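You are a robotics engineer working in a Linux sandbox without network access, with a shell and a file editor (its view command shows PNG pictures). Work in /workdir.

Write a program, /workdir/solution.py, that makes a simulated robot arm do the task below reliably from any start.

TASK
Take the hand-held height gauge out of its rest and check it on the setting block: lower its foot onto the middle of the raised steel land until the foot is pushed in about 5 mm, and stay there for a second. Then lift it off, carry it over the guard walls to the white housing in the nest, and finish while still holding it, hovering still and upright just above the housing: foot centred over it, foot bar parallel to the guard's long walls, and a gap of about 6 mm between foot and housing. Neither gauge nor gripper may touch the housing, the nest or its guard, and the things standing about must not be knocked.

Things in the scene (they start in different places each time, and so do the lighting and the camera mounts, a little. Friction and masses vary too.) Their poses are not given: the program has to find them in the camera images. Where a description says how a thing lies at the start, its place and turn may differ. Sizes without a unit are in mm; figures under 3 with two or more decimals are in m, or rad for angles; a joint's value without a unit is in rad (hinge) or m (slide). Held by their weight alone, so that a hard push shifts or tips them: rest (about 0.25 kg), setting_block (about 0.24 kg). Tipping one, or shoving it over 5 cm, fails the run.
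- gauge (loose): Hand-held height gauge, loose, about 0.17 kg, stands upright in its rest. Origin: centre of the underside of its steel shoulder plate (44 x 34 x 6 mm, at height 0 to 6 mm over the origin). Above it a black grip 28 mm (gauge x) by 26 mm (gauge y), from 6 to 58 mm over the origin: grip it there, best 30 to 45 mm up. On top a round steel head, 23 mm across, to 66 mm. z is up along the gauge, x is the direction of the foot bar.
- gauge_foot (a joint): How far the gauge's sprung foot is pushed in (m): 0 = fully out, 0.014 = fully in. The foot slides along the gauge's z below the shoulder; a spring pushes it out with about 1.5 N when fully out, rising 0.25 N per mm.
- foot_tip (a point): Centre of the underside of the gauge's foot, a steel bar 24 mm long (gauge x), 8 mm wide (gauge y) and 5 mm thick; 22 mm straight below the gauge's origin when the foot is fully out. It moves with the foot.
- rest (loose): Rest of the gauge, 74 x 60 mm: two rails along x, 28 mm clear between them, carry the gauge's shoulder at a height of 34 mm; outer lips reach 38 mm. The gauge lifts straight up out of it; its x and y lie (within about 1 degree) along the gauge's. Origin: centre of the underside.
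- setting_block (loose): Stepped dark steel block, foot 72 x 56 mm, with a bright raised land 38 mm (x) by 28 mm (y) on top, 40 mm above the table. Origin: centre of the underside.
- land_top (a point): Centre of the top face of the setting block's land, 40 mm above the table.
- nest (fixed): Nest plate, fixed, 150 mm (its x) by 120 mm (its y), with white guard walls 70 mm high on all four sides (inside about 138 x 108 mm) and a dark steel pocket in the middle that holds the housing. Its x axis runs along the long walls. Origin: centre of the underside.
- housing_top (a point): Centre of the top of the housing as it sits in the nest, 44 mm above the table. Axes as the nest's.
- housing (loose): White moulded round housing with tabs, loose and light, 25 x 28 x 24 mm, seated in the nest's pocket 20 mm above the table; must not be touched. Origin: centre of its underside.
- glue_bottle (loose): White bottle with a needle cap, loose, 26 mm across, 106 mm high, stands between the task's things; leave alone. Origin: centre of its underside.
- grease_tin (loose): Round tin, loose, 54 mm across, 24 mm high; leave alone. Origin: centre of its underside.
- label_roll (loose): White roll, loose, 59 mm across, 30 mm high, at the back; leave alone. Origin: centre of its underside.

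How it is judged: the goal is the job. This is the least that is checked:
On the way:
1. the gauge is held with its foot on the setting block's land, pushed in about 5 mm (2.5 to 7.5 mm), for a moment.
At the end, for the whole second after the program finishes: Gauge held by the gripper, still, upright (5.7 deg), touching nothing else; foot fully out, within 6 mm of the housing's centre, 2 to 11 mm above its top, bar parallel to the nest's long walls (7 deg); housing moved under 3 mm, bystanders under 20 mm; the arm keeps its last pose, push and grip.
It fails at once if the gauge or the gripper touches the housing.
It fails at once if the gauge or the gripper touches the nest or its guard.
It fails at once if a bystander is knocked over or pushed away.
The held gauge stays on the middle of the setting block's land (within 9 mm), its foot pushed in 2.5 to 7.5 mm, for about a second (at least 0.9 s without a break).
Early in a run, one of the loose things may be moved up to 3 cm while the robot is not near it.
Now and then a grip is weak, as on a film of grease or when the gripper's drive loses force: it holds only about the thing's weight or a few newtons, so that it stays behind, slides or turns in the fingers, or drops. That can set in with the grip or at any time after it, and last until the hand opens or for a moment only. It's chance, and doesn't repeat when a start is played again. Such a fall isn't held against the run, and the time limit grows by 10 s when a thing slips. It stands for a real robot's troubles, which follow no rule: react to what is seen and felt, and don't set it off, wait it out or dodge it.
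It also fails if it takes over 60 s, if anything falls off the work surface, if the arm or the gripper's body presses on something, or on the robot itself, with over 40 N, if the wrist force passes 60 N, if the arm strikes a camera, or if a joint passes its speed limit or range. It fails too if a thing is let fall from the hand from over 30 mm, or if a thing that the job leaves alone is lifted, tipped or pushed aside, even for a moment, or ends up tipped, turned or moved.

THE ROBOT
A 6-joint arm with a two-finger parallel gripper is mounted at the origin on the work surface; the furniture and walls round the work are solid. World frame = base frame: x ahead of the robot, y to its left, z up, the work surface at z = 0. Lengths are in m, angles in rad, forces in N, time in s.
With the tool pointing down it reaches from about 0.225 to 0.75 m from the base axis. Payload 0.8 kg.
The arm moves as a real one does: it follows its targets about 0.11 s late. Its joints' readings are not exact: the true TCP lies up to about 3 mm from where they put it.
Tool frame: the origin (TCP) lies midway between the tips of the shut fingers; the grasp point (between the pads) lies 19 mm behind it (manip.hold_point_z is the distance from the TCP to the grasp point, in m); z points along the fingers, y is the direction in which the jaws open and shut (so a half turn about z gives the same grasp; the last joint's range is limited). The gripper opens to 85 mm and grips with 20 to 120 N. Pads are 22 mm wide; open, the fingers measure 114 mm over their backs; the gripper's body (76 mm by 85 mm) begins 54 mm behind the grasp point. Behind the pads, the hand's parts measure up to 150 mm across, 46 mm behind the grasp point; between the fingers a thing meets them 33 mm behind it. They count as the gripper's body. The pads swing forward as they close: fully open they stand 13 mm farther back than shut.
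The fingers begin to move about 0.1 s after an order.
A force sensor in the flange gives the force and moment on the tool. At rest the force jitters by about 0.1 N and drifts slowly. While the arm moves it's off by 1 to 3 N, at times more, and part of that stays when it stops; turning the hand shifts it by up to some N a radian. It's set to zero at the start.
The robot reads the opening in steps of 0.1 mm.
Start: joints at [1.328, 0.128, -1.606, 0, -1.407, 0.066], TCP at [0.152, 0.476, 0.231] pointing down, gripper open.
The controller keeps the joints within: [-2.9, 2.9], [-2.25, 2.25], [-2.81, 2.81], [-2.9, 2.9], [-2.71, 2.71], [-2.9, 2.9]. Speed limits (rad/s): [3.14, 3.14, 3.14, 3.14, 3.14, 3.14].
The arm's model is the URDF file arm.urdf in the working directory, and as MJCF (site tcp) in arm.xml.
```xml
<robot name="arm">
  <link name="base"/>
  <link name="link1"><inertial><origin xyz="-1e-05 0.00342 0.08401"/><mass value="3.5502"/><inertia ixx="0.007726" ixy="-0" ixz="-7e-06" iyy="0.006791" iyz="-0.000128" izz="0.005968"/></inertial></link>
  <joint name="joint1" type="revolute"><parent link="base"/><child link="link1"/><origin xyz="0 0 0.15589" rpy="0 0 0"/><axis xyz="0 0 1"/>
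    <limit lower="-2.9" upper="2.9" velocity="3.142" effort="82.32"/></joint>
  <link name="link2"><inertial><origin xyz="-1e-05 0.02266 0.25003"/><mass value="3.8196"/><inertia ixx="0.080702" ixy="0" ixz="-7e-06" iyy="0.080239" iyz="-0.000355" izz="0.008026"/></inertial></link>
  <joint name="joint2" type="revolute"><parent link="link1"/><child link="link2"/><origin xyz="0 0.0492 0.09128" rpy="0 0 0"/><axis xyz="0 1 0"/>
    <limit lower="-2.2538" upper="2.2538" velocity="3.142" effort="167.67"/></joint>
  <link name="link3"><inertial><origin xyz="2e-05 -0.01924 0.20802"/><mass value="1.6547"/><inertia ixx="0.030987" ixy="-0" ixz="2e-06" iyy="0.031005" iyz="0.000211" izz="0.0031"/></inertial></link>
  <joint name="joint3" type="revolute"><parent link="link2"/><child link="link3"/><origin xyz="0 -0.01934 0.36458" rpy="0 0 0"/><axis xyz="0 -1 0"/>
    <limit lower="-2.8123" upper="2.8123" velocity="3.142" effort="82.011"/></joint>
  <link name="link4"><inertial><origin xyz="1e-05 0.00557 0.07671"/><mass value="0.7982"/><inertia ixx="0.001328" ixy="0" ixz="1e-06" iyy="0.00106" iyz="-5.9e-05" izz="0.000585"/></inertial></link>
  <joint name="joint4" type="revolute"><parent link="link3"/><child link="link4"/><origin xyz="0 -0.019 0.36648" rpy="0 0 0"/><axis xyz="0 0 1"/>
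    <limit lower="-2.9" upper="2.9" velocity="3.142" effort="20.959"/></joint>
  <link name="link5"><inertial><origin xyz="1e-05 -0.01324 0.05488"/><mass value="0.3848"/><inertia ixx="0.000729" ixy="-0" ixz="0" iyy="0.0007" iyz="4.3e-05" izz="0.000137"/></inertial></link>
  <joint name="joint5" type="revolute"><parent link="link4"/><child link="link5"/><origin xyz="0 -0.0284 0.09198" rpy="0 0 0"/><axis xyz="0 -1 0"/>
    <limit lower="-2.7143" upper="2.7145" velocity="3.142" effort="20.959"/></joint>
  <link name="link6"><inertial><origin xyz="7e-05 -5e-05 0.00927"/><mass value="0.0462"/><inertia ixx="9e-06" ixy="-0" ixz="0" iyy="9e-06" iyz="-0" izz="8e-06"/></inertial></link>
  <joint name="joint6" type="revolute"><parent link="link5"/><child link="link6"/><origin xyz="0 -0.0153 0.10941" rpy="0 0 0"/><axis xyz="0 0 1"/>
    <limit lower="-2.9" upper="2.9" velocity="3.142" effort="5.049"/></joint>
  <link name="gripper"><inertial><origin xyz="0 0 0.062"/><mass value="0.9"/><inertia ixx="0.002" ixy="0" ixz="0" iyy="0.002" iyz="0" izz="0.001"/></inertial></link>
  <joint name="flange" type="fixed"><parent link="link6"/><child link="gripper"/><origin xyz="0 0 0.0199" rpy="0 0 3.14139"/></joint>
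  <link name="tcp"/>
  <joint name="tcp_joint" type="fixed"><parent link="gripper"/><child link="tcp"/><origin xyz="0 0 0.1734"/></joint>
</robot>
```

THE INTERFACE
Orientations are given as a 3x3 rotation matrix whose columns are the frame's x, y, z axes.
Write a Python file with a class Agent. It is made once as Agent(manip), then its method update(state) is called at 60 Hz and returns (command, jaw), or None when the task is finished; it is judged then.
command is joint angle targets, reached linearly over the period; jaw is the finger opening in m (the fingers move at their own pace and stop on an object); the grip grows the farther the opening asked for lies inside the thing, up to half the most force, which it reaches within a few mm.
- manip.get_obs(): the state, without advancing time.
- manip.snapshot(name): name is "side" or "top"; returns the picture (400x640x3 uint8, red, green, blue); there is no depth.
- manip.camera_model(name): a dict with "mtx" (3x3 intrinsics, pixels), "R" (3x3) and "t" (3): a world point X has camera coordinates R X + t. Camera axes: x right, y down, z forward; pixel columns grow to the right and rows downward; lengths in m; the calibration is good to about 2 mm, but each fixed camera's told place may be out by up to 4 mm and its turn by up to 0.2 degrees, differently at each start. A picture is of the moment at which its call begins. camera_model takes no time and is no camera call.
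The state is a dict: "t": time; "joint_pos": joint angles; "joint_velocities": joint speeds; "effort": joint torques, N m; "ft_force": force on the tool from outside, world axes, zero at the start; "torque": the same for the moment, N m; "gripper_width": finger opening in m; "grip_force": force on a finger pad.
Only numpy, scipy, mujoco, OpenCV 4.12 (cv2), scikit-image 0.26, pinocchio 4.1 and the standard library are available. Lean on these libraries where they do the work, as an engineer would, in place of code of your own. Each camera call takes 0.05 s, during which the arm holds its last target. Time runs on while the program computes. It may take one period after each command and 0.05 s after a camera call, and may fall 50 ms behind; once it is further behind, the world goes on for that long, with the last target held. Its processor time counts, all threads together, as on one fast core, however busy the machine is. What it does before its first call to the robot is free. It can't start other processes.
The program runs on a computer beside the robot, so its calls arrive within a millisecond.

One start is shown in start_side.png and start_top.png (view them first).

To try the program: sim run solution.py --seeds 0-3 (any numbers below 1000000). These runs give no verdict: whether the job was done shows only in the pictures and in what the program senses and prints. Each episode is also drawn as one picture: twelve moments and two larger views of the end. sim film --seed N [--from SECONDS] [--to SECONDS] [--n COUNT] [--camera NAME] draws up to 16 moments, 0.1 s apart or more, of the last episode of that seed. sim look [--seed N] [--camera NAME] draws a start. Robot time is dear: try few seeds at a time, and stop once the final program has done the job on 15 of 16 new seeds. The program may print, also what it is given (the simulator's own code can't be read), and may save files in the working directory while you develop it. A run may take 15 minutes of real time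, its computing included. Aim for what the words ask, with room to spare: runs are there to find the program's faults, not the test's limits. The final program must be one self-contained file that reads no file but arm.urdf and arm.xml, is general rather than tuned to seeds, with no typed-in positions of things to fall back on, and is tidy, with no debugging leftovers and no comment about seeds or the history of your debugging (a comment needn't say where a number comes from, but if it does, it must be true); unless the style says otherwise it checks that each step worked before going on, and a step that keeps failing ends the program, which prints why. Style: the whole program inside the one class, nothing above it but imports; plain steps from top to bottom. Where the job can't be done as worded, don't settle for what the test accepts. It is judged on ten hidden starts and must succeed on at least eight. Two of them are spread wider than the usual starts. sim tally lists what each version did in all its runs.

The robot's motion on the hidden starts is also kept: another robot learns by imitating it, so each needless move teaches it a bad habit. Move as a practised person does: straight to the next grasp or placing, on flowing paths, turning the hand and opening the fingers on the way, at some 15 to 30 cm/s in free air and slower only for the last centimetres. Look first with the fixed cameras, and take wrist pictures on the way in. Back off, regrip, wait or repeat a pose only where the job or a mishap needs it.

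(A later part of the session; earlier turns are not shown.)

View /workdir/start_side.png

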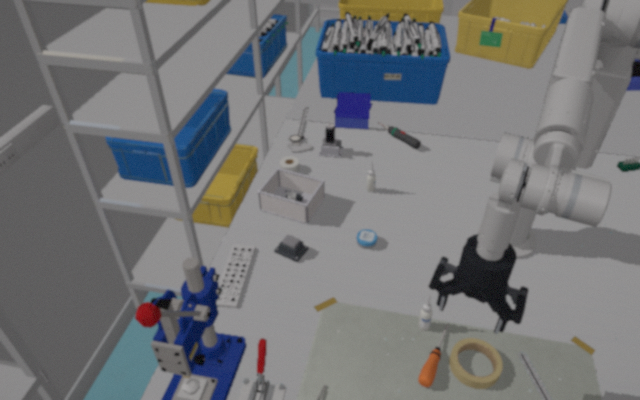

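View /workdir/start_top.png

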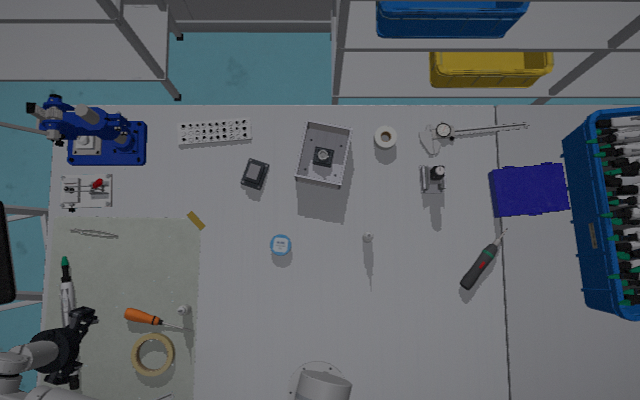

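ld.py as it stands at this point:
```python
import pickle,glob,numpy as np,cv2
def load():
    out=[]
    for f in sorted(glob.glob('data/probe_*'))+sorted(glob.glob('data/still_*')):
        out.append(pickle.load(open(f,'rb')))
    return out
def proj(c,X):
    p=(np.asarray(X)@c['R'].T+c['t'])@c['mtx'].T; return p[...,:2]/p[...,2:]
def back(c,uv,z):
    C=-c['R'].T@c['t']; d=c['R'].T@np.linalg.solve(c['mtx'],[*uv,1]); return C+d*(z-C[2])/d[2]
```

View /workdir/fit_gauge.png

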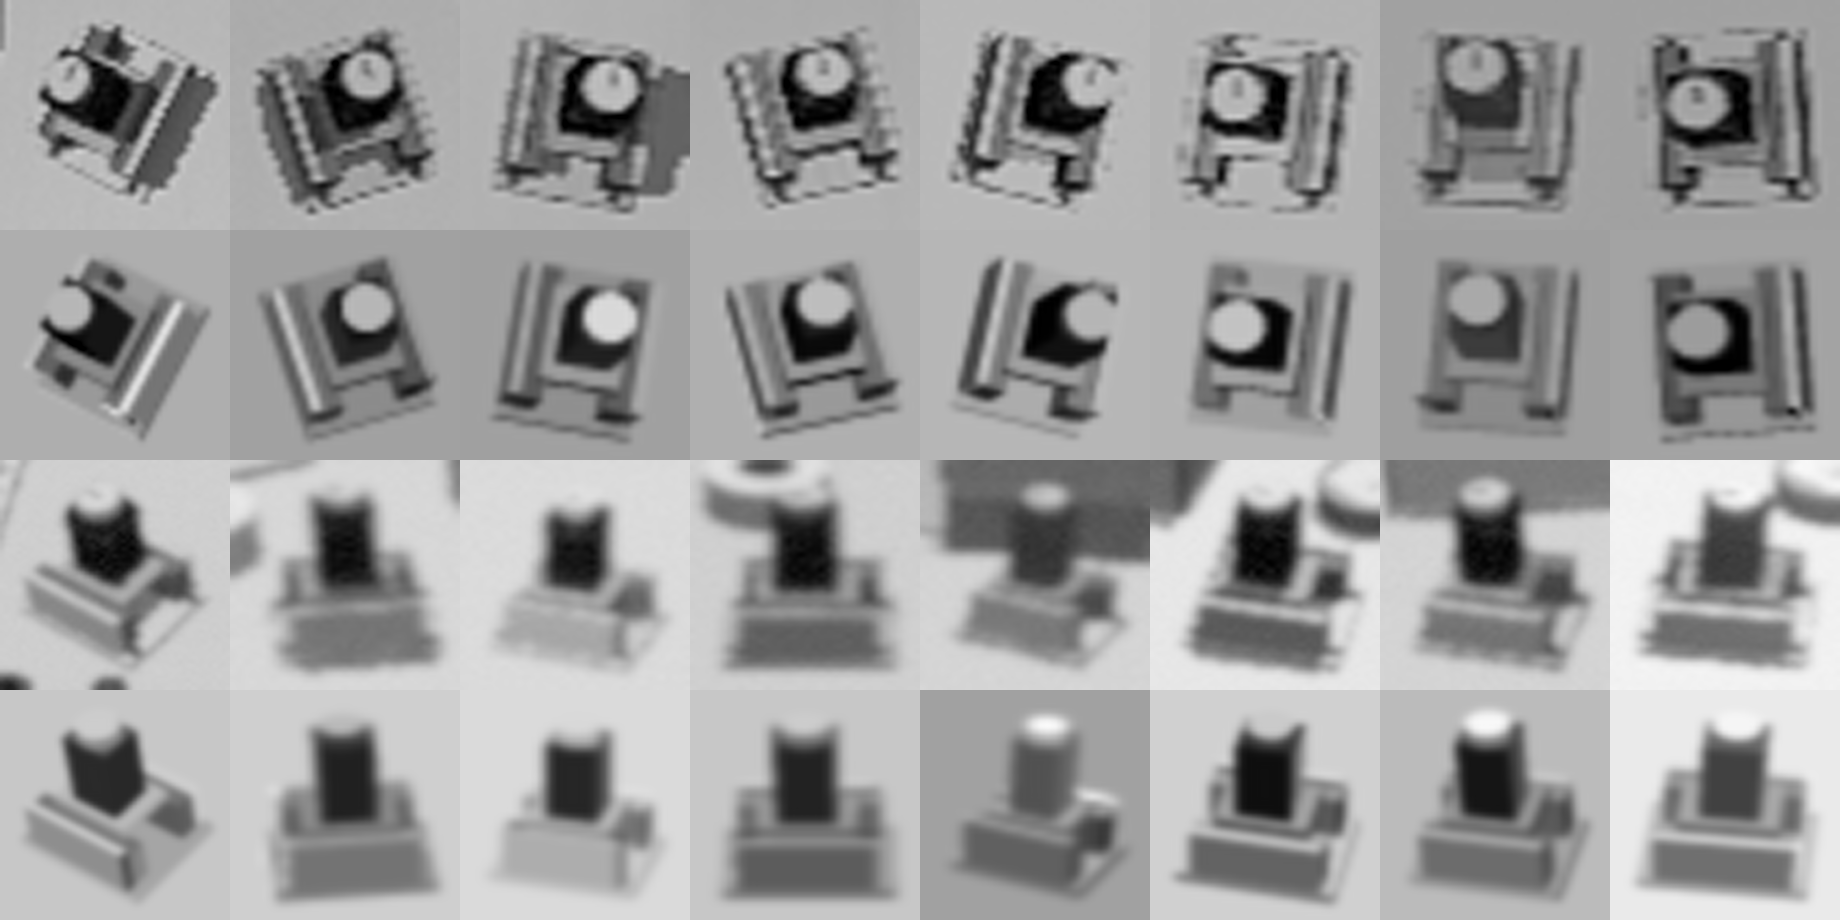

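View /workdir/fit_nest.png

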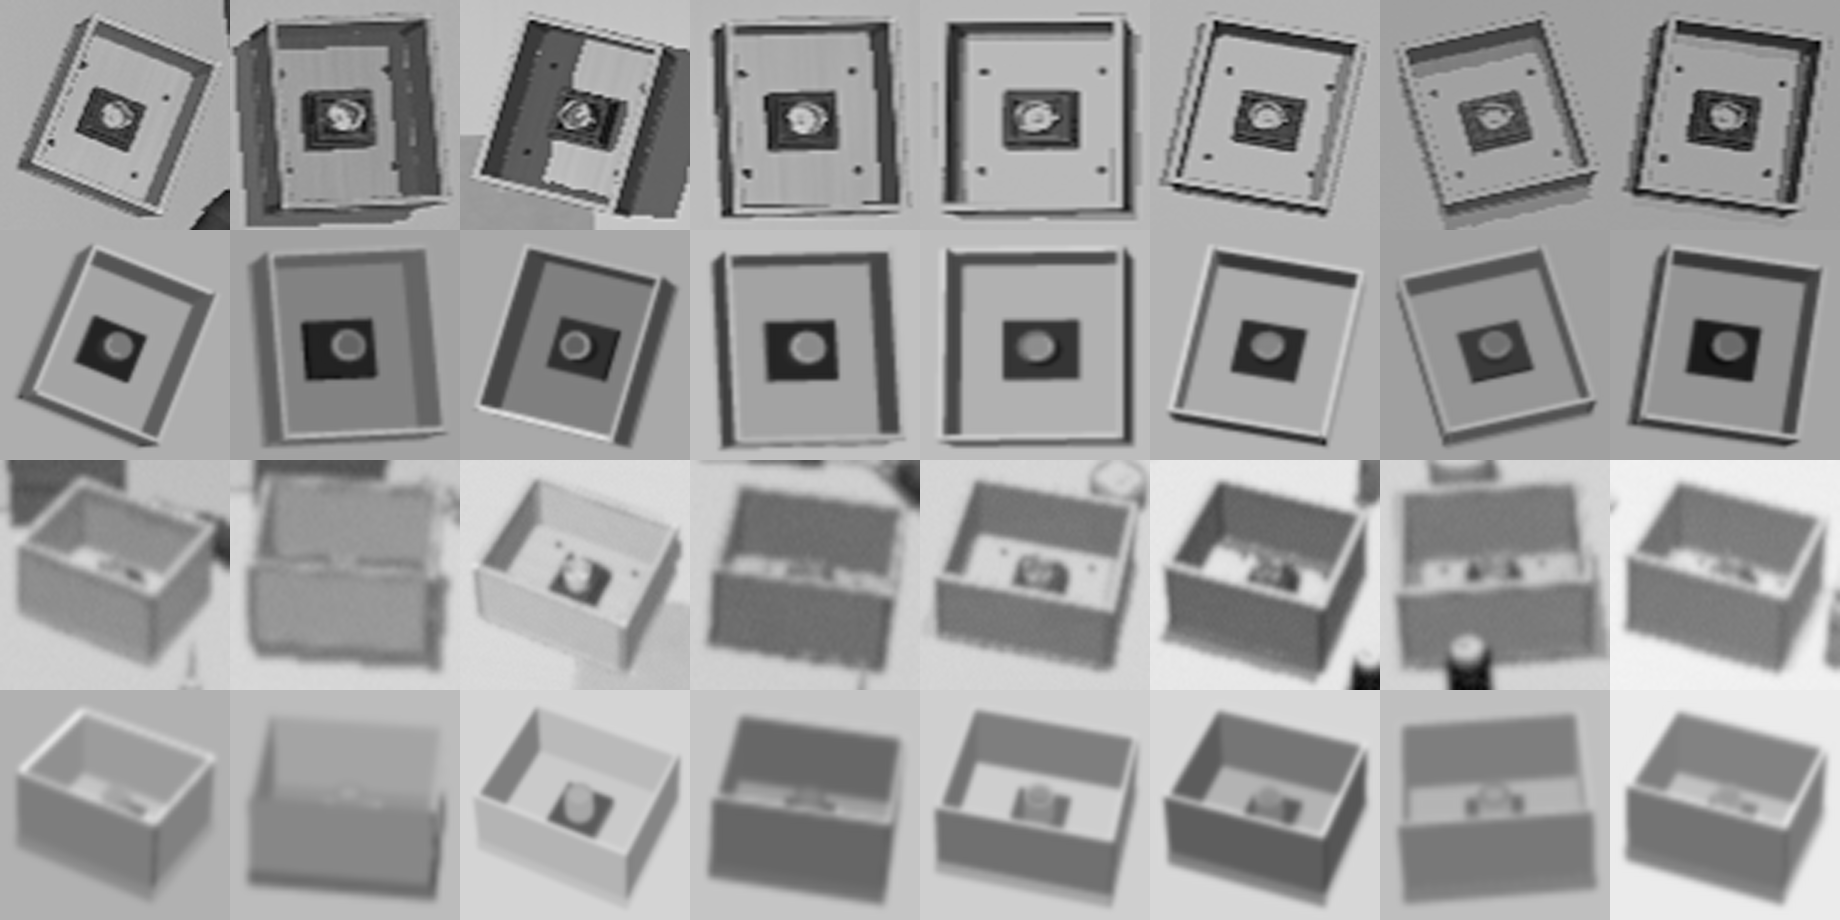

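```bash
cd /workdir; for s in $(seq 24 99); do f=$(sim look --seed $s --camera top | sed 's/picture: //'); cp $f looks/top_$s.png; done; for s in $(seq 0 39); do f=$(sim look --seed $s --camera side | sed 's/picture: //'); cp $f looks/side_$s.png; done; rm pics/look_*; ls looks | wc -l
```

```bash
cd /workdir; cat > vis.py <<'E'
import cv2
import numpy as np
from scipy.spatial.transform import Rotation
from skimage.feature import peak_local_max

class Vision:
    SUB = 3
    BLUR = {"top": 0.5, "side": 1.1}
    def build_models(self):
        def box(lx, ly, x=0, y=0):
            return np.array([[1, 1], [-1, 1], [-1, -1], [1, -1]]) * [lx / 2, ly / 2] + [x, y]
        def disc(d, x=0, y=0):
            a = np.arange(10) * np.pi / 5
            return np.c_[np.cos(a), np.sin(a)] * d / 2 + [x, y]
        both = (1, -1)
        # outline, bottom, top, drawing layer, shade
        parts = {
            "gauge": [(box(74, 60), 0, 5, 0, .95)]
            + [(box(62, 10, 0, s * 19), 5, 34, 1, .75) for s in both]
            + [(box(61, 5, 0, s * 26.5), 5, 38, 1, 1) for s in both]
            + [(box(44, 34), 34, 40, 2, .85), (box(26, 23), 40, 92, 3, .15), (disc(23), 92, 100, 4, 1.05)],
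            "block": [(box(72, 56), 0, 7, 0, .35), (box(48, 38), 7, 30, 1, .35), (box(38, 28), 30, 40, 2, .95)],
            "nest": [(box(150, 120), 0, 12, 0, .95), (box(46, 50), 12, 21, 1, .3), (disc(26), 21, 44, 1, 1)]
            + [(box(148, 4, 0, s * 56.5), 12, 70, 1, 1.05) for s in both]
            + [(box(4, 109, s * 72, 0), 12, 70, 1, 1.05) for s in both],
        }
        self.models = {name: self.solid(p) for name, p in parts.items()}

    @staticmethod
    def solid(parts):
        corners, faces, shades = [], [], [1.0]
        for part, (outline, bottom, top, layer, shade) in enumerate(parts):
            n, k, label = len(corners), len(outline), len(shades)
            corners += [[x, y, z] for z in (bottom, top) for x, y in outline]
            faces.append((part, label, np.arange(n + k, n + 2 * k)))
            for i in range(k):
                j = (i + 1) % k
                faces.append((part, label + 1 + i % 2 * (k == 4), n + np.array([i, j, j + k, i + k])))
            shades += [shade, shade / 2, shade / 2]
        corners = np.array(corners) / 1000
        first = corners[[f[2][:3] for f in faces]]
        return {"corners": corners, "faces": faces, "shades": np.float32(shades), "anchors": first[:, 0],
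                "normals": np.cross(first[:, 1] - first[:, 0], first[:, 2] - first[:, 1]),
                "centres": np.array([p[0].mean(0) for p in parts]) / 1000, "layers": np.array([p[3] for p in parts])}

    @staticmethod
    def frame(pose):
        c, s, cp, sp = np.cos(pose[3]), np.sin(pose[3]), np.cos(pose[4]), np.sin(pose[4])
        return np.array([[c * cp, -s, c * sp], [s * cp, c, s * sp], [-sp, 0, cp]])

    def project(self, cam, points):
        c = self.cams[cam]
        p = (points @ c["R"].T + c["t"]) @ c["mtx"].T
        return p[..., :2] / p[..., 2:]

    def eye(self, cam):
        return -self.cams[cam]["R"].T @ self.cams[cam]["t"]

    def unproject(self, cam, pixel, z):
        c, eye = self.cams[cam], self.eye(cam)
        ray = c["R"].T @ np.linalg.solve(c["mtx"], [*pixel, 1])
        return eye + ray * (z - eye[2]) / ray[2]

    def window(self, cam, name, pose, pad=3):
        uv = self.project(cam, self.models[name]["corners"] @ self.frame(pose).T + pose[:3])
        low = np.floor(uv.min(0)).astype(int) - pad
        return (*low, *(np.ceil(uv.max(0)).astype(int) + pad - low))

    @staticmethod
    def crop(image, window, pad=0):
        u, v, w, h = window
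        return cv2.getRectSubPix(image, (int(w + 2 * pad), int(h + 2 * pad)), (u + (w - 1) / 2, v + (h - 1) / 2))

    def draw(self, cam, name, pose, window, sub):
        model, turn = self.models[name], self.frame(pose)
        eye = (self.eye(cam) - pose[:3]) @ turn
        uv = self.project(cam, model["corners"] @ turn.T + pose[:3])
        uv = np.rint(((uv - window[:2] + 0.5) * sub - 0.5) * 16).astype(np.int32)
        rank = model["layers"] - np.linalg.norm(model["centres"] - eye[:2], axis=1) / 10
        seen = np.flatnonzero((model["normals"] * (eye - model["anchors"])).sum(1) > 0)
        labels = np.zeros((window[3] * sub, window[2] * sub), np.uint8)
        for _, label, ring in sorted((model["faces"][i] for i in seen), key=lambda f: rank[f[0]]):
            cv2.fillConvexPoly(labels, uv[ring], label, cv2.LINE_8, 4)
        return labels

    @staticmethod
    def edges(image):
        return image - 0.9 * cv2.GaussianBlur(image, (0, 0), 2.5)

    def misfit(self, cam, name, pose, window, seen):
        (w, h), n, sub = window[2:], len(self.models[name]["shades"]), self.SUB
        pixel = np.add.outer(np.arange(h * sub) // sub * w, np.arange(w * sub) // sub)
        cover = np.bincount((pixel * n + self.draw(cam, name, pose, window, sub)).ravel(), minlength=h * w * n)
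        cover = np.float32(cover).reshape(h, w, n) / sub ** 2
        basis = self.edges(cv2.GaussianBlur(cover, (0, 0), self.BLUR[cam])).reshape(-1, n)
        shades = np.linalg.solve(basis.T @ basis + 0.01 * np.eye(n), basis.T @ seen)
        return seen - basis @ np.float32(shades)

    def match(self, cam, image, name, pose, reach):
        window = self.window(cam, name, pose)
        drawn = self.models[name]["shades"][self.draw(cam, name, pose, window, 2)]
        drawn = cv2.GaussianBlur(cv2.resize(drawn, window[2:], interpolation=cv2.INTER_AREA), (0, 0), 0.7)
        _, score, _, at = cv2.minMaxLoc(cv2.matchTemplate(self.crop(image, window, reach), drawn, cv2.TM_CCOEFF_NORMED))
        middle = pose[:3] + [0, 0, 0.04]
        moved = self.unproject(cam, self.project(cam, middle) + at - reach, middle[2])
        return score, pose + np.r_[moved - middle, 0, 0]

    def refine(self, cam, image, name, pose, steps):
        window = self.window(cam, name, pose)
        seen = self.edges(self.crop(image, window)).ravel()
        for _ in range(8):
            error = self.misfit(cam, name, pose, window, seen)
            slope = np.array([self.misfit(cam, name, pose + s, window, seen) - self.misfit(cam, name, pose - s, window, seen) for s in steps]) / 2
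            weighted = slope / (1 + (error / 8) ** 2)
            move = np.clip(-1.3 * np.linalg.solve(weighted @ slope.T + 1e-3*np.eye(len(steps)), weighted @ error), -4, 4)
            pose = pose + move @ steps
            if abs(move).max() < 0.1:
                break
        return pose, 1 - error.var() / seen.var()

    ON_TABLE = np.array([[.0007, 0, 0, 0, 0], [0, .0007, 0, 0, 0], [0, 0, 0, .02, 0]])
    def settle(self, cam, image, name, guess, reach, turns):
        tries = [self.match(cam, image, name, guess + [0, 0, 0, turn, 0], reach) for turn in turns]
        best = max(tries, key=lambda t: t[0])[1]
        window = self.window(cam, name, best, 5)
        seen = self.edges(self.crop(image, window)).ravel()
        tries.sort(key=lambda t:-t[0])
        pose = min((p for _, p in tries[:12 if name=='gauge' else 2]), key=lambda p: np.abs(self.misfit(cam, name, p, window, seen)).sum())
        return self.refine(cam, image, name, pose, self.ON_TABLE)

    def survey(self, image):
        dark = cv2.GaussianBlur(image, (0, 0), 16) - cv2.GaussianBlur(image, (0, 0), 5)
        spots = [self.unproject("top", (u, v), 0.03) for v, u in peak_local_max(dark, min_distance=8, threshold_abs=2)]
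        spots = [s for s in spots if 0.25 < np.hypot(*s[:2]) < 0.76 and abs(s[1]) < 1.5*s[0]]
        self.dbg={'n':len(spots)}
        found = {}
        for name, n in (("nest", 9), ("block", 6), ("gauge", 4)):
            tries = [max((self.match("top", image, name, np.array([x, y, 0, yaw, 0]), 12) for yaw in np.arange(n) * np.pi / n),key=lambda t:t[0]) for x, y, _ in spots]
            tries = [t for t in tries if all(np.linalg.norm(t[1][:2]-f[0][:2])>0.06 for f in found.values())]
            score, guess = max(tries, key=lambda t: t[0])
            self.dbg[name]=(round(score,2),round(max(t[0] for t in tries if np.linalg.norm(t[1][:2]-guess[:2])>.04),2))
            found[name] = self.settle("top", image, name, guess, 4, np.radians(np.arange(-90, 90, 7.5)))
        return found
E
cat > tdet.py <<'E'
import sys,time
from vis import *
from ld import load
cv2.setNumThreads(1)
D=load(); V=Vision(); V.build_models(); V.cams={'top':D[3]['top_cam']}
tiles=[]
for s in range(100):
    im=cv2.imread(f'looks/top_{s}.png'); g=np.float32(im).mean(2); t=time.process_time(); f=V.survey(g); t=time.process_time()-t
    print(s,round(t,2),V.dbg,{k:(*(p[:2]*1000).astype(int).tolist(),int((np.degrees(p[3])+90)%180-90),round(float(q),2)) for k,(p,q) in f.items()})
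    big=cv2.resize(im,None,fx=1,fy=1)
    for k,(p,q) in f.items():
        X=np.array([[-.03,0,.04],[.05,0,.04]])@V.frame(p).T+p[:3]; uv=V.project('top',X).astype(int)
        cv2.line(big,uv[0],uv[1],dict(gauge=(0,0,255),block=(0,255,0),nest=(255,0,0))[k],1)
    tiles.append(big[95:275,140:510])
for k in range(3): cv2.imwrite(f'm{k}.png',np.vstack([np.hstack((tiles+tiles)[k*35+i*5:k*35+i*5+5]) for i in range(7)]))
E
OMP_NUM_THREADS=1 OPENBLAS_NUM_THREADS=1 python3 tdet.py
```

```text
140
```

```text
0 0.86 {'n': 29, 'nest': (0.78, 0.55), 'block': (0.87, 0.59), 'gauge': (0.78, 0.6)} {'nest': (405, -352, -23, 0.67), 'block': (507, 22, -6, 0.84), 'gauge': (546, 373, -26, 0.63)}
1 0.67 {'n': 26, 'nest': (0.72, 0.47), 'block': (0.83, 0.6), 'gauge': (0.73, 0.54)} {'nest': (464, -316, 2, 0.47), 'block': (557, 262, -16, 0.81), 'gauge': (561, -116, 16, 0.61)}
2 0.83 {'n': 24, 'nest': (0.63, 0.62), 'block': (0.86, 0.64), 'gauge': (0.68, 0.6)} {'nest': (442, 305, -14, 0.54), 'block': (669, 25, -1, 0.75), 'gauge': (473, -221, -11, 0.69)}
3 1.0 {'n': 31, 'nest': (0.88, 0.55), 'block': (0.92, 0.6), 'gauge': (0.74, 0.57)} {'nest': (418, -255, 0, 0.72), 'block': (511, 267, 0, 0.84), 'gauge': (599, -94, 13, 0.78)}
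4 0.81 {'n': 26, 'nest': (0.87, 0.54), 'block': (0.81, 0.57), 'gauge': (0.78, 0.58)} {'nest': (417, 186, 0, 0.72), 'block': (657, 80, -11, 0.78), 'gauge': (458, -358, -14, 0.7)}
5 0.89 {'n': 30, 'nest': (0.65, 0.52), 'block': (0.92, 0.54), 'gauge': (0.81, 0.59)} {'nest': (487, 48, -12, 0.68), 'block': (455, -202, -26, 0.82), 'gauge': (383, 197, -7, 0.65)}
6 0.84 {'n': 26, 'nest': (0.76, 0.54), 'block': (0.84, 0.58), 'gauge': (0.86, 0.56)} {'nest': (588, -25, 13, 0.73), 'block': (475, -368, -16, 0.81), 'gauge': (571, 127, -5, 0.68)}
7 0.83 {'n': 25, 'nest': (0.61, 0.52), 'block': (0.95, 0.59), 'gauge': (0.82, 0.54)} {'nest': (475, -161, -10, 0.64), 'block': (567, 113, 29, 0.81), 'gauge': (397, 220, 3, 0.77)}
8 0.81 {'n': 26, 'nest': (0.67, 0.53), 'block': (0.84, 0.55), 'gauge': (0.86, 0.59)} {'nest': (524, -28, -10, 0.73), 'block': (528, 312, 16, 0.82), 'gauge': (489, -171, 5, 0.72)}
9 0.92 {'n': 27, 'nest': (0.8, 0.57), 'block': (0.94, 0.6), 'gauge': (0.68, 0.59)} {'nest': (392, -257, -21, 0.68), 'block': (640, -111, 28, 0.82), 'gauge': (371, 207, 17, 0.58)}
10 0.86 {'n': 27, 'nest': (0.66, 0.49), 'block': (0.87, 0.56), 'gauge': (0.87, 0.49)} {'nest': (472, -269, -6, 0.55), 'block': (598, -105, -4, 0.83), 'gauge': (485, 381, 1, 0.74)}
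11 0.88 {'n': 32, 'nest': (0.69, 0.52), 'block': (0.79, 0.66), 'gauge': (0.69, 0.6)} {'nest': (541, -44, 0, 0.57), 'block': (362, 182, -43, 0.72), 'gauge': (397, -205, -4, 0.7)}
12 0.87 {'n': 29, 'nest': (0.83, 0.43), 'block': (0.8, 0.6), 'gauge': (0.76, 0.55)} {'nest': (476, -250, 0, 0.69), 'block': (650, 21, -10, 0.82), 'gauge': (440, 202, -10, 0.77)}
13 0.97 {'n': 28, 'nest': (0.76, 0.54), 'block': (0.87, 0.57), 'gauge': (0.71, 0.57)} {'nest': (420, -279, 14, 0.66), 'block': (553, 19, -19, 0.84), 'gauge': (491, 287, -15, 0.68)}
14 0.71 {'n': 33, 'nest': (0.78, 0.46), 'block': (0.81, 0.58), 'gauge': (0.8, 0.6)} {'nest': (418, -317, -19, 0.55), 'block': (527, 188, 13, 0.86), 'gauge': (633, 43, 7, 0.64)}
15 0.61 {'n': 27, 'nest': (0.74, 0.47), 'block': (0.81, 0.52), 'gauge': (0.8, 0.57)} {'nest': (468, -15, 15, 0.68), 'block': (443, 259, 9, 0.79), 'gauge': (393, -403, -42, 0.57)}
16 0.68 {'n': 27, 'nest': (0.64, 0.58), 'block': (0.85, 0.57), 'gauge': (0.91, 0.64)} {'nest': (450, -277, 8, 0.64), 'block': (640, 54, 7, 0.83), 'gauge': (533, 371, 1, 0.72)}
17 0.74 {'n': 27, 'nest': (0.68, 0.5), 'block': (0.81, 0.6), 'gauge': (0.79, 0.54)} {'nest': (479, -66, 5, 0.51), 'block': (515, 236, -12, 0.82), 'gauge': (437, -294, -6, 0.57)}
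18 0.95 {'n': 31, 'nest': (0.64, 0.53), 'block': (0.83, 0.59), 'gauge': (0.81, 0.58)} {'nest': (474, -96, 10, 0.64), 'block': (499, 264, -7, 0.84), 'gauge': (371, -238, -35, 0.61)}
19 0.8 {'n': 32, 'nest': (0.71, 0.47), 'block': (0.8, 0.6), 'gauge': (0.87, 0.57)} {'nest': (581, -32, 4, 0.6), 'block': (431, -368, -14, 0.81), 'gauge': (543, 251, -40, 0.76)}
20 0.69 {'n': 28, 'nest': (0.46, 0.46), 'block': (0.85, 0.62), 'gauge': (0.61, 0.51)} {'nest': (366, 101, 72, 0.13), 'block': (370, 249, 32, 0.62), 'gauge': (361, -227, -8, 0.56)}
21 0.98 {'n': 32, 'nest': (0.61, 0.55), 'block': (0.88, 0.61), 'gauge': (0.82, 0.55)} {'nest': (569, -1, 5, 0.57), 'block': (371, -171, -4, 0.82), 'gauge': (503, 221, -50, 0.73)}
22 0.85 {'n': 28, 'nest': (0.84, 0.56), 'block': (0.9, 0.57), 'gauge': (0.77, 0.57)} {'nest': (565, 26, -21, 0.7), 'block': (354, -268, 22, 0.79), 'gauge': (521, 299, 14, 0.72)}
23 1.12 {'n': 35, 'nest': (0.53, 0.42), 'block': (0.88, 0.63), 'gauge': (0.69, 0.52)} {'nest': (523, 176, -9, 0.69), 'block': (644, -11, -35, 0.8), 'gauge': (462, -209, -16, 0.7)}
24 0.8 {'n': 25, 'nest': (0.69, 0.53), 'block': (0.81, 0.58), 'gauge': (0.76, 0.63)} {'nest': (481, 191, -5, 0.69), 'block': (520, -97, -13, 0.81), 'gauge': (360, -236, -12, 0.7)}
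25 0.73 {'n': 33, 'nest': (0.61, 0.48), 'block': (0.92, 0.58), 'gauge': (0.8, 0.52)} {'nest': (447, -337, 17, 0.47), 'block': (426, 10, 27, 0.74), 'gauge': (454, 146, 1, 0.64)}
26 0.66 {'n': 33, 'nest': (0.6, 0.54), 'block': (0.83, 0.6), 'gauge': (0.73, 0.58)} {'nest': (459, -202, -7, 0.74), 'block': (400, 145, -43, 0.83), 'gauge': (501, 19, 12, 0.62)}
27 0.59 {'n': 23, 'nest': (0.82, 0.52), 'block': (0.87, 0.58), 'gauge': (0.78, 0.52)} {'nest': (348, 415, -16, 0.6), 'block': (632, -33, -6, 0.81), 'gauge': (459, -336, -14, 0.6)}
28 0.64 {'n': 30, 'nest': (0.7, 0.58), 'block': (0.85, 0.6), 'gauge': (0.78, 0.55)} {'nest': (409, -142, 15, 0.61), 'block': (525, 319, 17, 0.83), 'gauge': (584, -64, -28, 0.7)}
29 0.65 {'n': 32, 'nest': (0.72, 0.43), 'block': (0.9, 0.61), 'gauge': (0.73, 0.59)} {'nest': (398, 163, 5, 0.67), 'block': (628, 38, 5, 0.81), 'gauge': (325, -260, -25, 0.68)}
30 0.73 {'n': 26, 'nest': (0.61, 0.53), 'block': (0.92, 0.59), 'gauge': (0.67, 0.51)} {'nest': (568, -16, 5, 0.56), 'block': (479, -352, -36, 0.79), 'gauge': (546, 344, 12, 0.66)}
31 0.94 {'n': 31, 'nest': (0.69, 0.54), 'block': (0.88, 0.59), 'gauge': (0.82, 0.57)} {'nest': (366, -203, 21, 0.49), 'block': (510, -61, -23, 0.8), 'gauge': (530, 271, 4, 0.69)}
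32 0.85 {'n': 28, 'nest': (0.83, 0.43), 'block': (0.8, 0.56), 'gauge': (0.9, 0.52)} {'nest': (478, 125, 1, 0.75), 'block': (434, 262, 15, 0.8), 'gauge': (407, -328, -2, 0.79)}
33 0.94 {'n': 29, 'nest': (0.78, 0.53), 'block': (0.86, 0.63), 'gauge': (0.8, 0.57)} {'nest': (465, -255, -20, 0.6), 'block': (588, 23, -6, 0.81), 'gauge': (493, 302, -9, 0.76)}
34 0.85 {'n': 29, 'nest': (0.64, 0.45), 'block': (0.86, 0.58), 'gauge': (0.82, 0.59)} {'nest': (533, 17, 9, 0.61), 'block': (565, 248, 17, 0.85), 'gauge': (433, -166, -4, 0.63)}
35 0.9 {'n': 28, 'nest': (0.72, 0.56), 'block': (0.84, 0.6), 'gauge': (0.81, 0.53)} {'nest': (614, -117, -16, 0.59), 'block': (447, -386, 17, 0.82), 'gauge': (377, 179, 1, 0.58)}
36 1.01 {'n': 33, 'nest': (0.65, 0.5), 'block': (0.81, 0.59), 'gauge': (0.71, 0.59)} {'nest': (378, 154, -5, 0.68), 'block': (403, -264, 13, 0.82), 'gauge': (521, -54, -21, 0.44)}
37 0.81 {'n': 27, 'nest': (0.65, 0.57), 'block': (0.79, 0.57), 'gauge': (0.81, 0.6)} {'nest': (368, 212, 7, 0.65), 'block': (621, -51, -11, 0.84), 'gauge': (506, -280, -10, 0.74)}
38 0.88 {'n': 28, 'nest': (0.76, 0.57), 'block': (0.82, 0.62), 'gauge': (0.66, 0.57)} {'nest': (539, -52, -20, 0.67), 'block': (370, 217, -14, 0.81), 'gauge': (428, -208, 17, 0.58)}
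39 0.97 {'n': 32, 'nest': (0.62, 0.46), 'block': (0.87, 0.58), 'gauge': (0.73, 0.59)} {'nest': (394, 162, 7, 0.68), 'block': (365, -250, 6, 0.81), 'gauge': (570, 52, -14, 0.76)}
40 0.78 {'n': 29, 'nest': (0.78, 0.55), 'block': (0.88, 0.59), 'gauge': (0.77, 0.57)} {'nest': (417, 212, -20, 0.57), 'block': (476, -308, -21, 0.88), 'gauge': (516, 40, -33, 0.59)}
41 0.93 {'n': 28, 'nest': (0.77, 0.42), 'block': (0.79, 0.59), 'gauge': (0.78, 0.58)} {'nest': (526, -47, 15, 0.69), 'block': (410, -339, 12, 0.84), 'gauge': (477, 353, 10, 0.65)}
42 0.73 {'n': 32, 'nest': (0.74, 0.54), 'block': (0.94, 0.59), 'gauge': (0.79, 0.59)} {'nest': (394, 210, 17, 0.59), 'block': (508, 96, 29, 0.81), 'gauge': (434, -359, 9, 0.51)}
43 0.64 {'n': 32, 'nest': (0.86, 0.41), 'block': (0.93, 0.59), 'gauge': (0.79, 0.58)} {'nest': (479, 164, 18, 0.68), 'block': (369, -306, -34, 0.85), 'gauge': (575, -81, 8, 0.65)}
44 0.85 {'n': 32, 'nest': (0.68, 0.53), 'block': (0.84, 0.7), 'gauge': (0.73, 0.6)} {'nest': (391, 364, -4, 0.61), 'block': (388, -252, 15, 0.79), 'gauge': (549, -97, 31, 0.57)}
45 0.84 {'n': 28, 'nest': (0.59, 0.46), 'block': (0.81, 0.61), 'gauge': (0.75, 0.58)} {'nest': (398, -304, 15, 0.61), 'block': (636, -38, -6, 0.76), 'gauge': (436, 196, -10, 0.66)}
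46 0.93 {'n': 28, 'nest': (0.8, 0.53), 'block': (0.81, 0.59), 'gauge': (0.68, 0.59)} {'nest': (405, 276, 0, 0.65), 'block': (605, -66, 10, 0.82), 'gauge': (399, -351, 20, 0.65)}
47 0.93 {'n': 29, 'nest': (0.79, 0.53), 'block': (0.8, 0.6), 'gauge': (0.83, 0.58)} {'nest': (585, -181, 14, 0.7), 'block': (488, 161, -12, 0.82), 'gauge': (590, 0, 5, 0.56)}
48 1.07 {'n': 36, 'nest': (0.71, 0.58), 'block': (0.89, 0.58), 'gauge': (0.87, 0.59)} {'nest': (516, -102, -18, 0.5), 'block': (475, 178, -21, 0.82), 'gauge': (414, -389, 5, 0.74)}
49 0.92 {'n': 30, 'nest': (0.71, 0.47), 'block': (0.85, 0.61), 'gauge': (0.78, 0.57)} {'nest': (405, 190, 3, 0.68), 'block': (356, -287, 18, 0.81), 'gauge': (593, -80, 9, 0.7)}
50 0.92 {'n': 29, 'nest': (0.57, 0.5), 'block': (0.79, 0.59), 'gauge': (0.71, 0.57)} {'nest': (352, 32, 80, 0.17), 'block': (532, -46, 11, 0.8), 'gauge': (469, 176, 10, 0.56)}
51 0.82 {'n': 26, 'nest': (0.66, 0.52), 'block': (0.85, 0.61), 'gauge': (0.78, 0.53)} {'nest': (573, 11, 11, 0.67), 'block': (561, 174, -16, 0.82), 'gauge': (535, -172, -10, 0.72)}
52 1.12 {'n': 38, 'nest': (0.61, 0.52), 'block': (0.85, 0.57), 'gauge': (0.76, 0.61)} {'nest': (403, -193, 2, 0.66), 'block': (469, -34, -8, 0.82), 'gauge': (397, 172, 35, 0.76)}
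53 0.95 {'n': 31, 'nest': (0.63, 0.45), 'block': (0.9, 0.59), 'gauge': (0.74, 0.6)} {'nest': (544, -34, -10, 0.53), 'block': (519, 296, 4, 0.84), 'gauge': (413, -261, 27, 0.65)}
54 0.96 {'n': 30, 'nest': (0.59, 0.5), 'block': (0.92, 0.53), 'gauge': (0.69, 0.59)} {'nest': (453, 276, 8, 0.67), 'block': (514, -176, -25, 0.82), 'gauge': (466, -55, 12, 0.65)}
55 0.97 {'n': 30, 'nest': (0.62, 0.42), 'block': (0.84, 0.58), 'gauge': (0.8, 0.53)} {'nest': (483, 14, 5, 0.41), 'block': (530, -172, 41, 0.81), 'gauge': (493, 294, -33, 0.65)}
56 1.06 {'n': 34, 'nest': (0.63, 0.52), 'block': (0.92, 0.64), 'gauge': (0.81, 0.6)} {'nest': (389, -240, 5, 0.53), 'block': (547, 20, 2, 0.82), 'gauge': (476, 262, 5, 0.74)}
57 1.03 {'n': 35, 'nest': (0.78, 0.55), 'block': (0.79, 0.59), 'gauge': (0.85, 0.57)} {'nest': (422, -12, -1, 0.66), 'block': (384, 143, 11, 0.84), 'gauge': (378, -209, 1, 0.63)}
58 0.81 {'n': 24, 'nest': (0.7, 0.54), 'block': (0.86, 0.55), 'gauge': (0.64, 0.53)} {'nest': (400, 414, -11, 0.51), 'block': (520, -9, -18, 0.82), 'gauge': (334, -249, -15, 0.58)}
59 0.97 {'n': 31, 'nest': (0.65, 0.56), 'block': (0.9, 0.55), 'gauge': (0.81, 0.58)} {'nest': (464, 357, 9, 0.65), 'block': (368, -305, 1, 0.82), 'gauge': (627, 9, -6, 0.63)}
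60 0.84 {'n': 27, 'nest': (0.68, 0.58), 'block': (0.86, 0.7), 'gauge': (0.7, 0.57)} {'nest': (416, 306, -23, 0.59), 'block': (403, -309, 18, 0.75), 'gauge': (592, 90, 27, 0.55)}
61 0.96 {'n': 32, 'nest': (0.67, 0.38), 'block': (0.95, 0.58), 'gauge': (0.7, 0.59)} {'nest': (478, 24, 5, 0.71), 'block': (491, -392, 29, 0.79), 'gauge': (557, 278, 18, 0.73)}
62 0.75 {'n': 29, 'nest': (0.86, 0.55), 'block': (0.88, 0.61), 'gauge': (0.83, 0.58)} {'nest': (543, -34, -22, 0.81), 'block': (449, -181, 7, 0.83), 'gauge': (485, 139, -36, 0.79)}
63 0.64 {'n': 28, 'nest': (0.68, 0.59), 'block': (0.86, 0.57), 'gauge': (0.72, 0.58)} {'nest': (342, 250, -1, 0.61), 'block': (435, -299, -18, 0.84), 'gauge': (634, -46, 10, 0.56)}
64 0.63 {'n': 30, 'nest': (0.82, 0.54), 'block': (0.88, 0.55), 'gauge': (0.81, 0.58)} {'nest': (462, -221, 1, 0.74), 'block': (459, 13, -4, 0.8), 'gauge': (499, 182, 6, 0.67)}
65 0.74 {'n': 29, 'nest': (0.57, 0.5), 'block': (0.92, 0.57), 'gauge': (0.64, 0.55)} {'nest': (480, -55, -22, 0.48), 'block': (436, -238, -31, 0.75), 'gauge': (512, 238, -18, 0.65)}
66 0.75 {'n': 33, 'nest': (0.8, 0.47), 'block': (0.78, 0.59), 'gauge': (0.76, 0.58)} {'nest': (487, 179, 1, 0.68), 'block': (458, -313, 11, 0.85), 'gauge': (645, 84, 9, 0.56)}
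67 1.06 {'n': 33, 'nest': (0.67, 0.51), 'block': (0.89, 0.7), 'gauge': (0.74, 0.58)} {'nest': (352, -264, -23, 0.63), 'block': (385, 213, -4, 0.77), 'gauge': (604, 12, -25, 0.63)}
68 0.96 {'n': 33, 'nest': (0.5, 0.47), 'block': (0.9, 0.66), 'gauge': (0.7, 0.58)} {'nest': (454, 222, 9, 0.62), 'block': (360, -268, 0, 0.78), 'gauge': (571, -6, 24, 0.66)}
69 0.83 {'n': 32, 'nest': (0.59, 0.55), 'block': (0.87, 0.58), 'gauge': (0.89, 0.57)} {'nest': (493, 234, 9, 0.71), 'block': (555, 95, -4, 0.86), 'gauge': (443, -372, 4, 0.76)}
70 0.96 {'n': 37, 'nest': (0.49, 0.44), 'block': (0.86, 0.61), 'gauge': (0.77, 0.52)} {'nest': (525, 165, -9, 0.65), 'block': (389, -209, -26, 0.78), 'gauge': (672, -23, 0, 0.62)}
71 0.89 {'n': 30, 'nest': (0.63, 0.42), 'block': (0.94, 0.61), 'gauge': (0.74, 0.53)} {'nest': (479, -16, -7, 0.51), 'block': (526, 266, -33, 0.83), 'gauge': (538, -367, 24, 0.6)}
72 0.93 {'n': 29, 'nest': (0.58, 0.52), 'block': (0.91, 0.58), 'gauge': (0.74, 0.56)} {'nest': (406, 304, -7, 0.53), 'block': (586, -47, -35, 0.89), 'gauge': (355, -308, -29, 0.61)}
73 0.86 {'n': 31, 'nest': (0.71, 0.42), 'block': (0.9, 0.6), 'gauge': (0.79, 0.57)} {'nest': (569, -45, -19, 0.43), 'block': (358, -323, -35, 0.83), 'gauge': (438, 207, 0, 0.56)}
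74 0.89 {'n': 33, 'nest': (0.63, 0.44), 'block': (0.86, 0.58), 'gauge': (0.68, 0.61)} {'nest': (482, 2, 20, 0.46), 'block': (560, 202, -18, 0.78), 'gauge': (513, -213, 22, 0.59)}
75 0.95 {'n': 32, 'nest': (0.72, 0.55), 'block': (0.88, 0.6), 'gauge': (0.71, 0.6)} {'nest': (420, -315, 14, 0.62), 'block': (561, -48, -1, 0.78), 'gauge': (538, 254, -16, 0.7)}
76 0.81 {'n': 28, 'nest': (0.78, 0.43), 'block': (0.93, 0.59), 'gauge': (0.86, 0.53)} {'nest': (574, 19, -21, 0.66), 'block': (596, -207, 32, 0.78), 'gauge': (360, 247, 0, 0.82)}
77 0.76 {'n': 26, 'nest': (0.57, 0.52), 'block': (0.82, 0.59), 'gauge': (0.67, 0.55)} {'nest': (392, 304, 4, 0.61), 'block': (554, -98, -15, 0.75), 'gauge': (465, -245, 16, 0.71)}
78 0.91 {'n': 30, 'nest': (0.66, 0.56), 'block': (0.81, 0.57), 'gauge': (0.71, 0.59)} {'nest': (344, -221, -12, 0.73), 'block': (448, 234, -14, 0.83), 'gauge': (456, 15, 18, 0.69)}
79 0.86 {'n': 29, 'nest': (0.73, 0.49), 'block': (0.85, 0.55), 'gauge': (0.75, 0.5)} {'nest': (324, 311, 3, 0.62), 'block': (364, -226, -6, 0.87), 'gauge': (549, -145, -29, 0.59)}
80 0.95 {'n': 30, 'nest': (0.58, 0.49), 'block': (0.79, 0.61), 'gauge': (0.69, 0.54)} {'nest': (364, -261, -9, 0.72), 'block': (431, 163, 12, 0.81), 'gauge': (464, 47, 15, 0.52)}
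81 0.86 {'n': 29, 'nest': (0.6, 0.55), 'block': (0.78, 0.57), 'gauge': (0.82, 0.57)} {'nest': (362, -254, 10, 0.67), 'block': (519, -77, -13, 0.83), 'gauge': (518, 323, -6, 0.57)}
82 0.88 {'n': 29, 'nest': (0.62, 0.56), 'block': (0.85, 0.58), 'gauge': (0.75, 0.54)} {'nest': (395, 229, -7, 0.62), 'block': (464, -79, -18, 0.81), 'gauge': (382, -255, 26, 0.76)}
83 0.67 {'n': 24, 'nest': (0.8, 0.55), 'block': (0.9, 0.6), 'gauge': (0.84, 0.53)} {'nest': (384, -250, 2, 0.65), 'block': (428, 253, 0, 0.81), 'gauge': (450, -122, -4, 0.72)}
84 0.71 {'n': 27, 'nest': (0.64, 0.54), 'block': (0.86, 0.61), 'gauge': (0.67, 0.55)} {'nest': (602, 67, -7, 0.62), 'block': (446, -247, 7, 0.83), 'gauge': (533, 227, 13, 0.62)}
85 0.71 {'n': 27, 'nest': (0.82, 0.5), 'block': (0.87, 0.55), 'gauge': (0.68, 0.59)} {'nest': (370, 325, 0, 0.62), 'block': (577, 27, -3, 0.88), 'gauge': (424, -268, -19, 0.48)}
86 0.68 {'n': 24, 'nest': (0.49, 0.45), 'block': (0.89, 0.53), 'gauge': (0.64, 0.49)} {'nest': (476, 276, -12, 0.55), 'block': (395, -332, -2, 0.82), 'gauge': (461, 108, -16, 0.72)}
87 0.81 {'n': 30, 'nest': (0.72, 0.54), 'block': (0.89, 0.6), 'gauge': (0.8, 0.5)} {'nest': (377, 304, -23, 0.6), 'block': (473, 97, 24, 0.74), 'gauge': (410, -278, -6, 0.71)}
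88 0.83 {'n': 32, 'nest': (0.62, 0.51), 'block': (0.83, 0.62), 'gauge': (0.72, 0.59)} {'nest': (329, -240, 6, 0.55), 'block': (451, 130, -17, 0.85), 'gauge': (546, 19, 21, 0.61)}
89 0.9 {'n': 30, 'nest': (0.81, 0.49), 'block': (0.89, 0.6), 'gauge': (0.77, 0.57)} {'nest': (346, -209, 19, 0.6), 'block': (649, -62, -1, 0.84), 'gauge': (354, 221, -29, 0.73)}
90 0.99 {'n': 33, 'nest': (0.52, 0.43), 'block': (0.93, 0.53), 'gauge': (0.67, 0.49)} {'nest': (483, -92, 13, 0.56), 'block': (436, -263, 35, 0.8), 'gauge': (567, 168, -16, 0.76)}
91 0.82 {'n': 29, 'nest': (0.76, 0.54), 'block': (0.84, 0.6), 'gauge': (0.76, 0.53)} {'nest': (578, 18, 13, 0.63), 'block': (393, -147, 45, 0.84), 'gauge': (545, 317, -25, 0.77)}
92 0.95 {'n': 31, 'nest': (0.62, 0.42), 'block': (0.86, 0.6), 'gauge': (0.81, 0.59)} {'nest': (484, 113, -12, 0.7), 'block': (593, -90, -49, 0.87), 'gauge': (589, -203, -2, 0.67)}
93 1.0 {'n': 31, 'nest': (0.8, 0.42), 'block': (0.82, 0.56), 'gauge': (0.7, 0.58)} {'nest': (458, 15, 22, 0.64), 'block': (496, 292, -9, 0.81), 'gauge': (528, -251, 16, 0.71)}
94 1.01 {'n': 35, 'nest': (0.56, 0.42), 'block': (0.86, 0.59), 'gauge': (0.86, 0.55)} {'nest': (634, -82, 12, 0.65), 'block': (544, 349, 0, 0.75), 'gauge': (424, -216, -1, 0.83)}
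95 0.72 {'n': 24, 'nest': (0.85, 0.5), 'block': (0.9, 0.57), 'gauge': (0.85, 0.55)} {'nest': (611, 41, -2, 0.68), 'block': (493, 250, -4, 0.77), 'gauge': (478, -166, 0, 0.76)}
96 0.81 {'n': 29, 'nest': (0.66, 0.49), 'block': (0.9, 0.59), 'gauge': (0.76, 0.57)} {'nest': (521, 169, -16, 0.46), 'block': (533, -156, 23, 0.83), 'gauge': (574, 34, -2, 0.64)}
97 1.08 {'n': 33, 'nest': (0.58, 0.5), 'block': (0.92, 0.62), 'gauge': (0.62, 0.51)} {'nest': (314, 386, -16, 0.5), 'block': (586, -25, -34, 0.76), 'gauge': (343, -253, 22, 0.61)}
98 0.82 {'n': 28, 'nest': (0.86, 0.43), 'block': (0.89, 0.54), 'gauge': (0.85, 0.59)} {'nest': (464, -18, -20, 0.74), 'block': (437, 214, -3, 0.81), 'gauge': (376, -175, 1, 0.74)}
99 0.96 {'n': 30, 'nest': (0.71, 0.58), 'block': (0.77, 0.6), 'gauge': (0.74, 0.55)} {'nest': (483, -207, -13, 0.71), 'block': (519, 302, -10, 0.86), 'gauge': (633, 110, 23, 0.51)}
```

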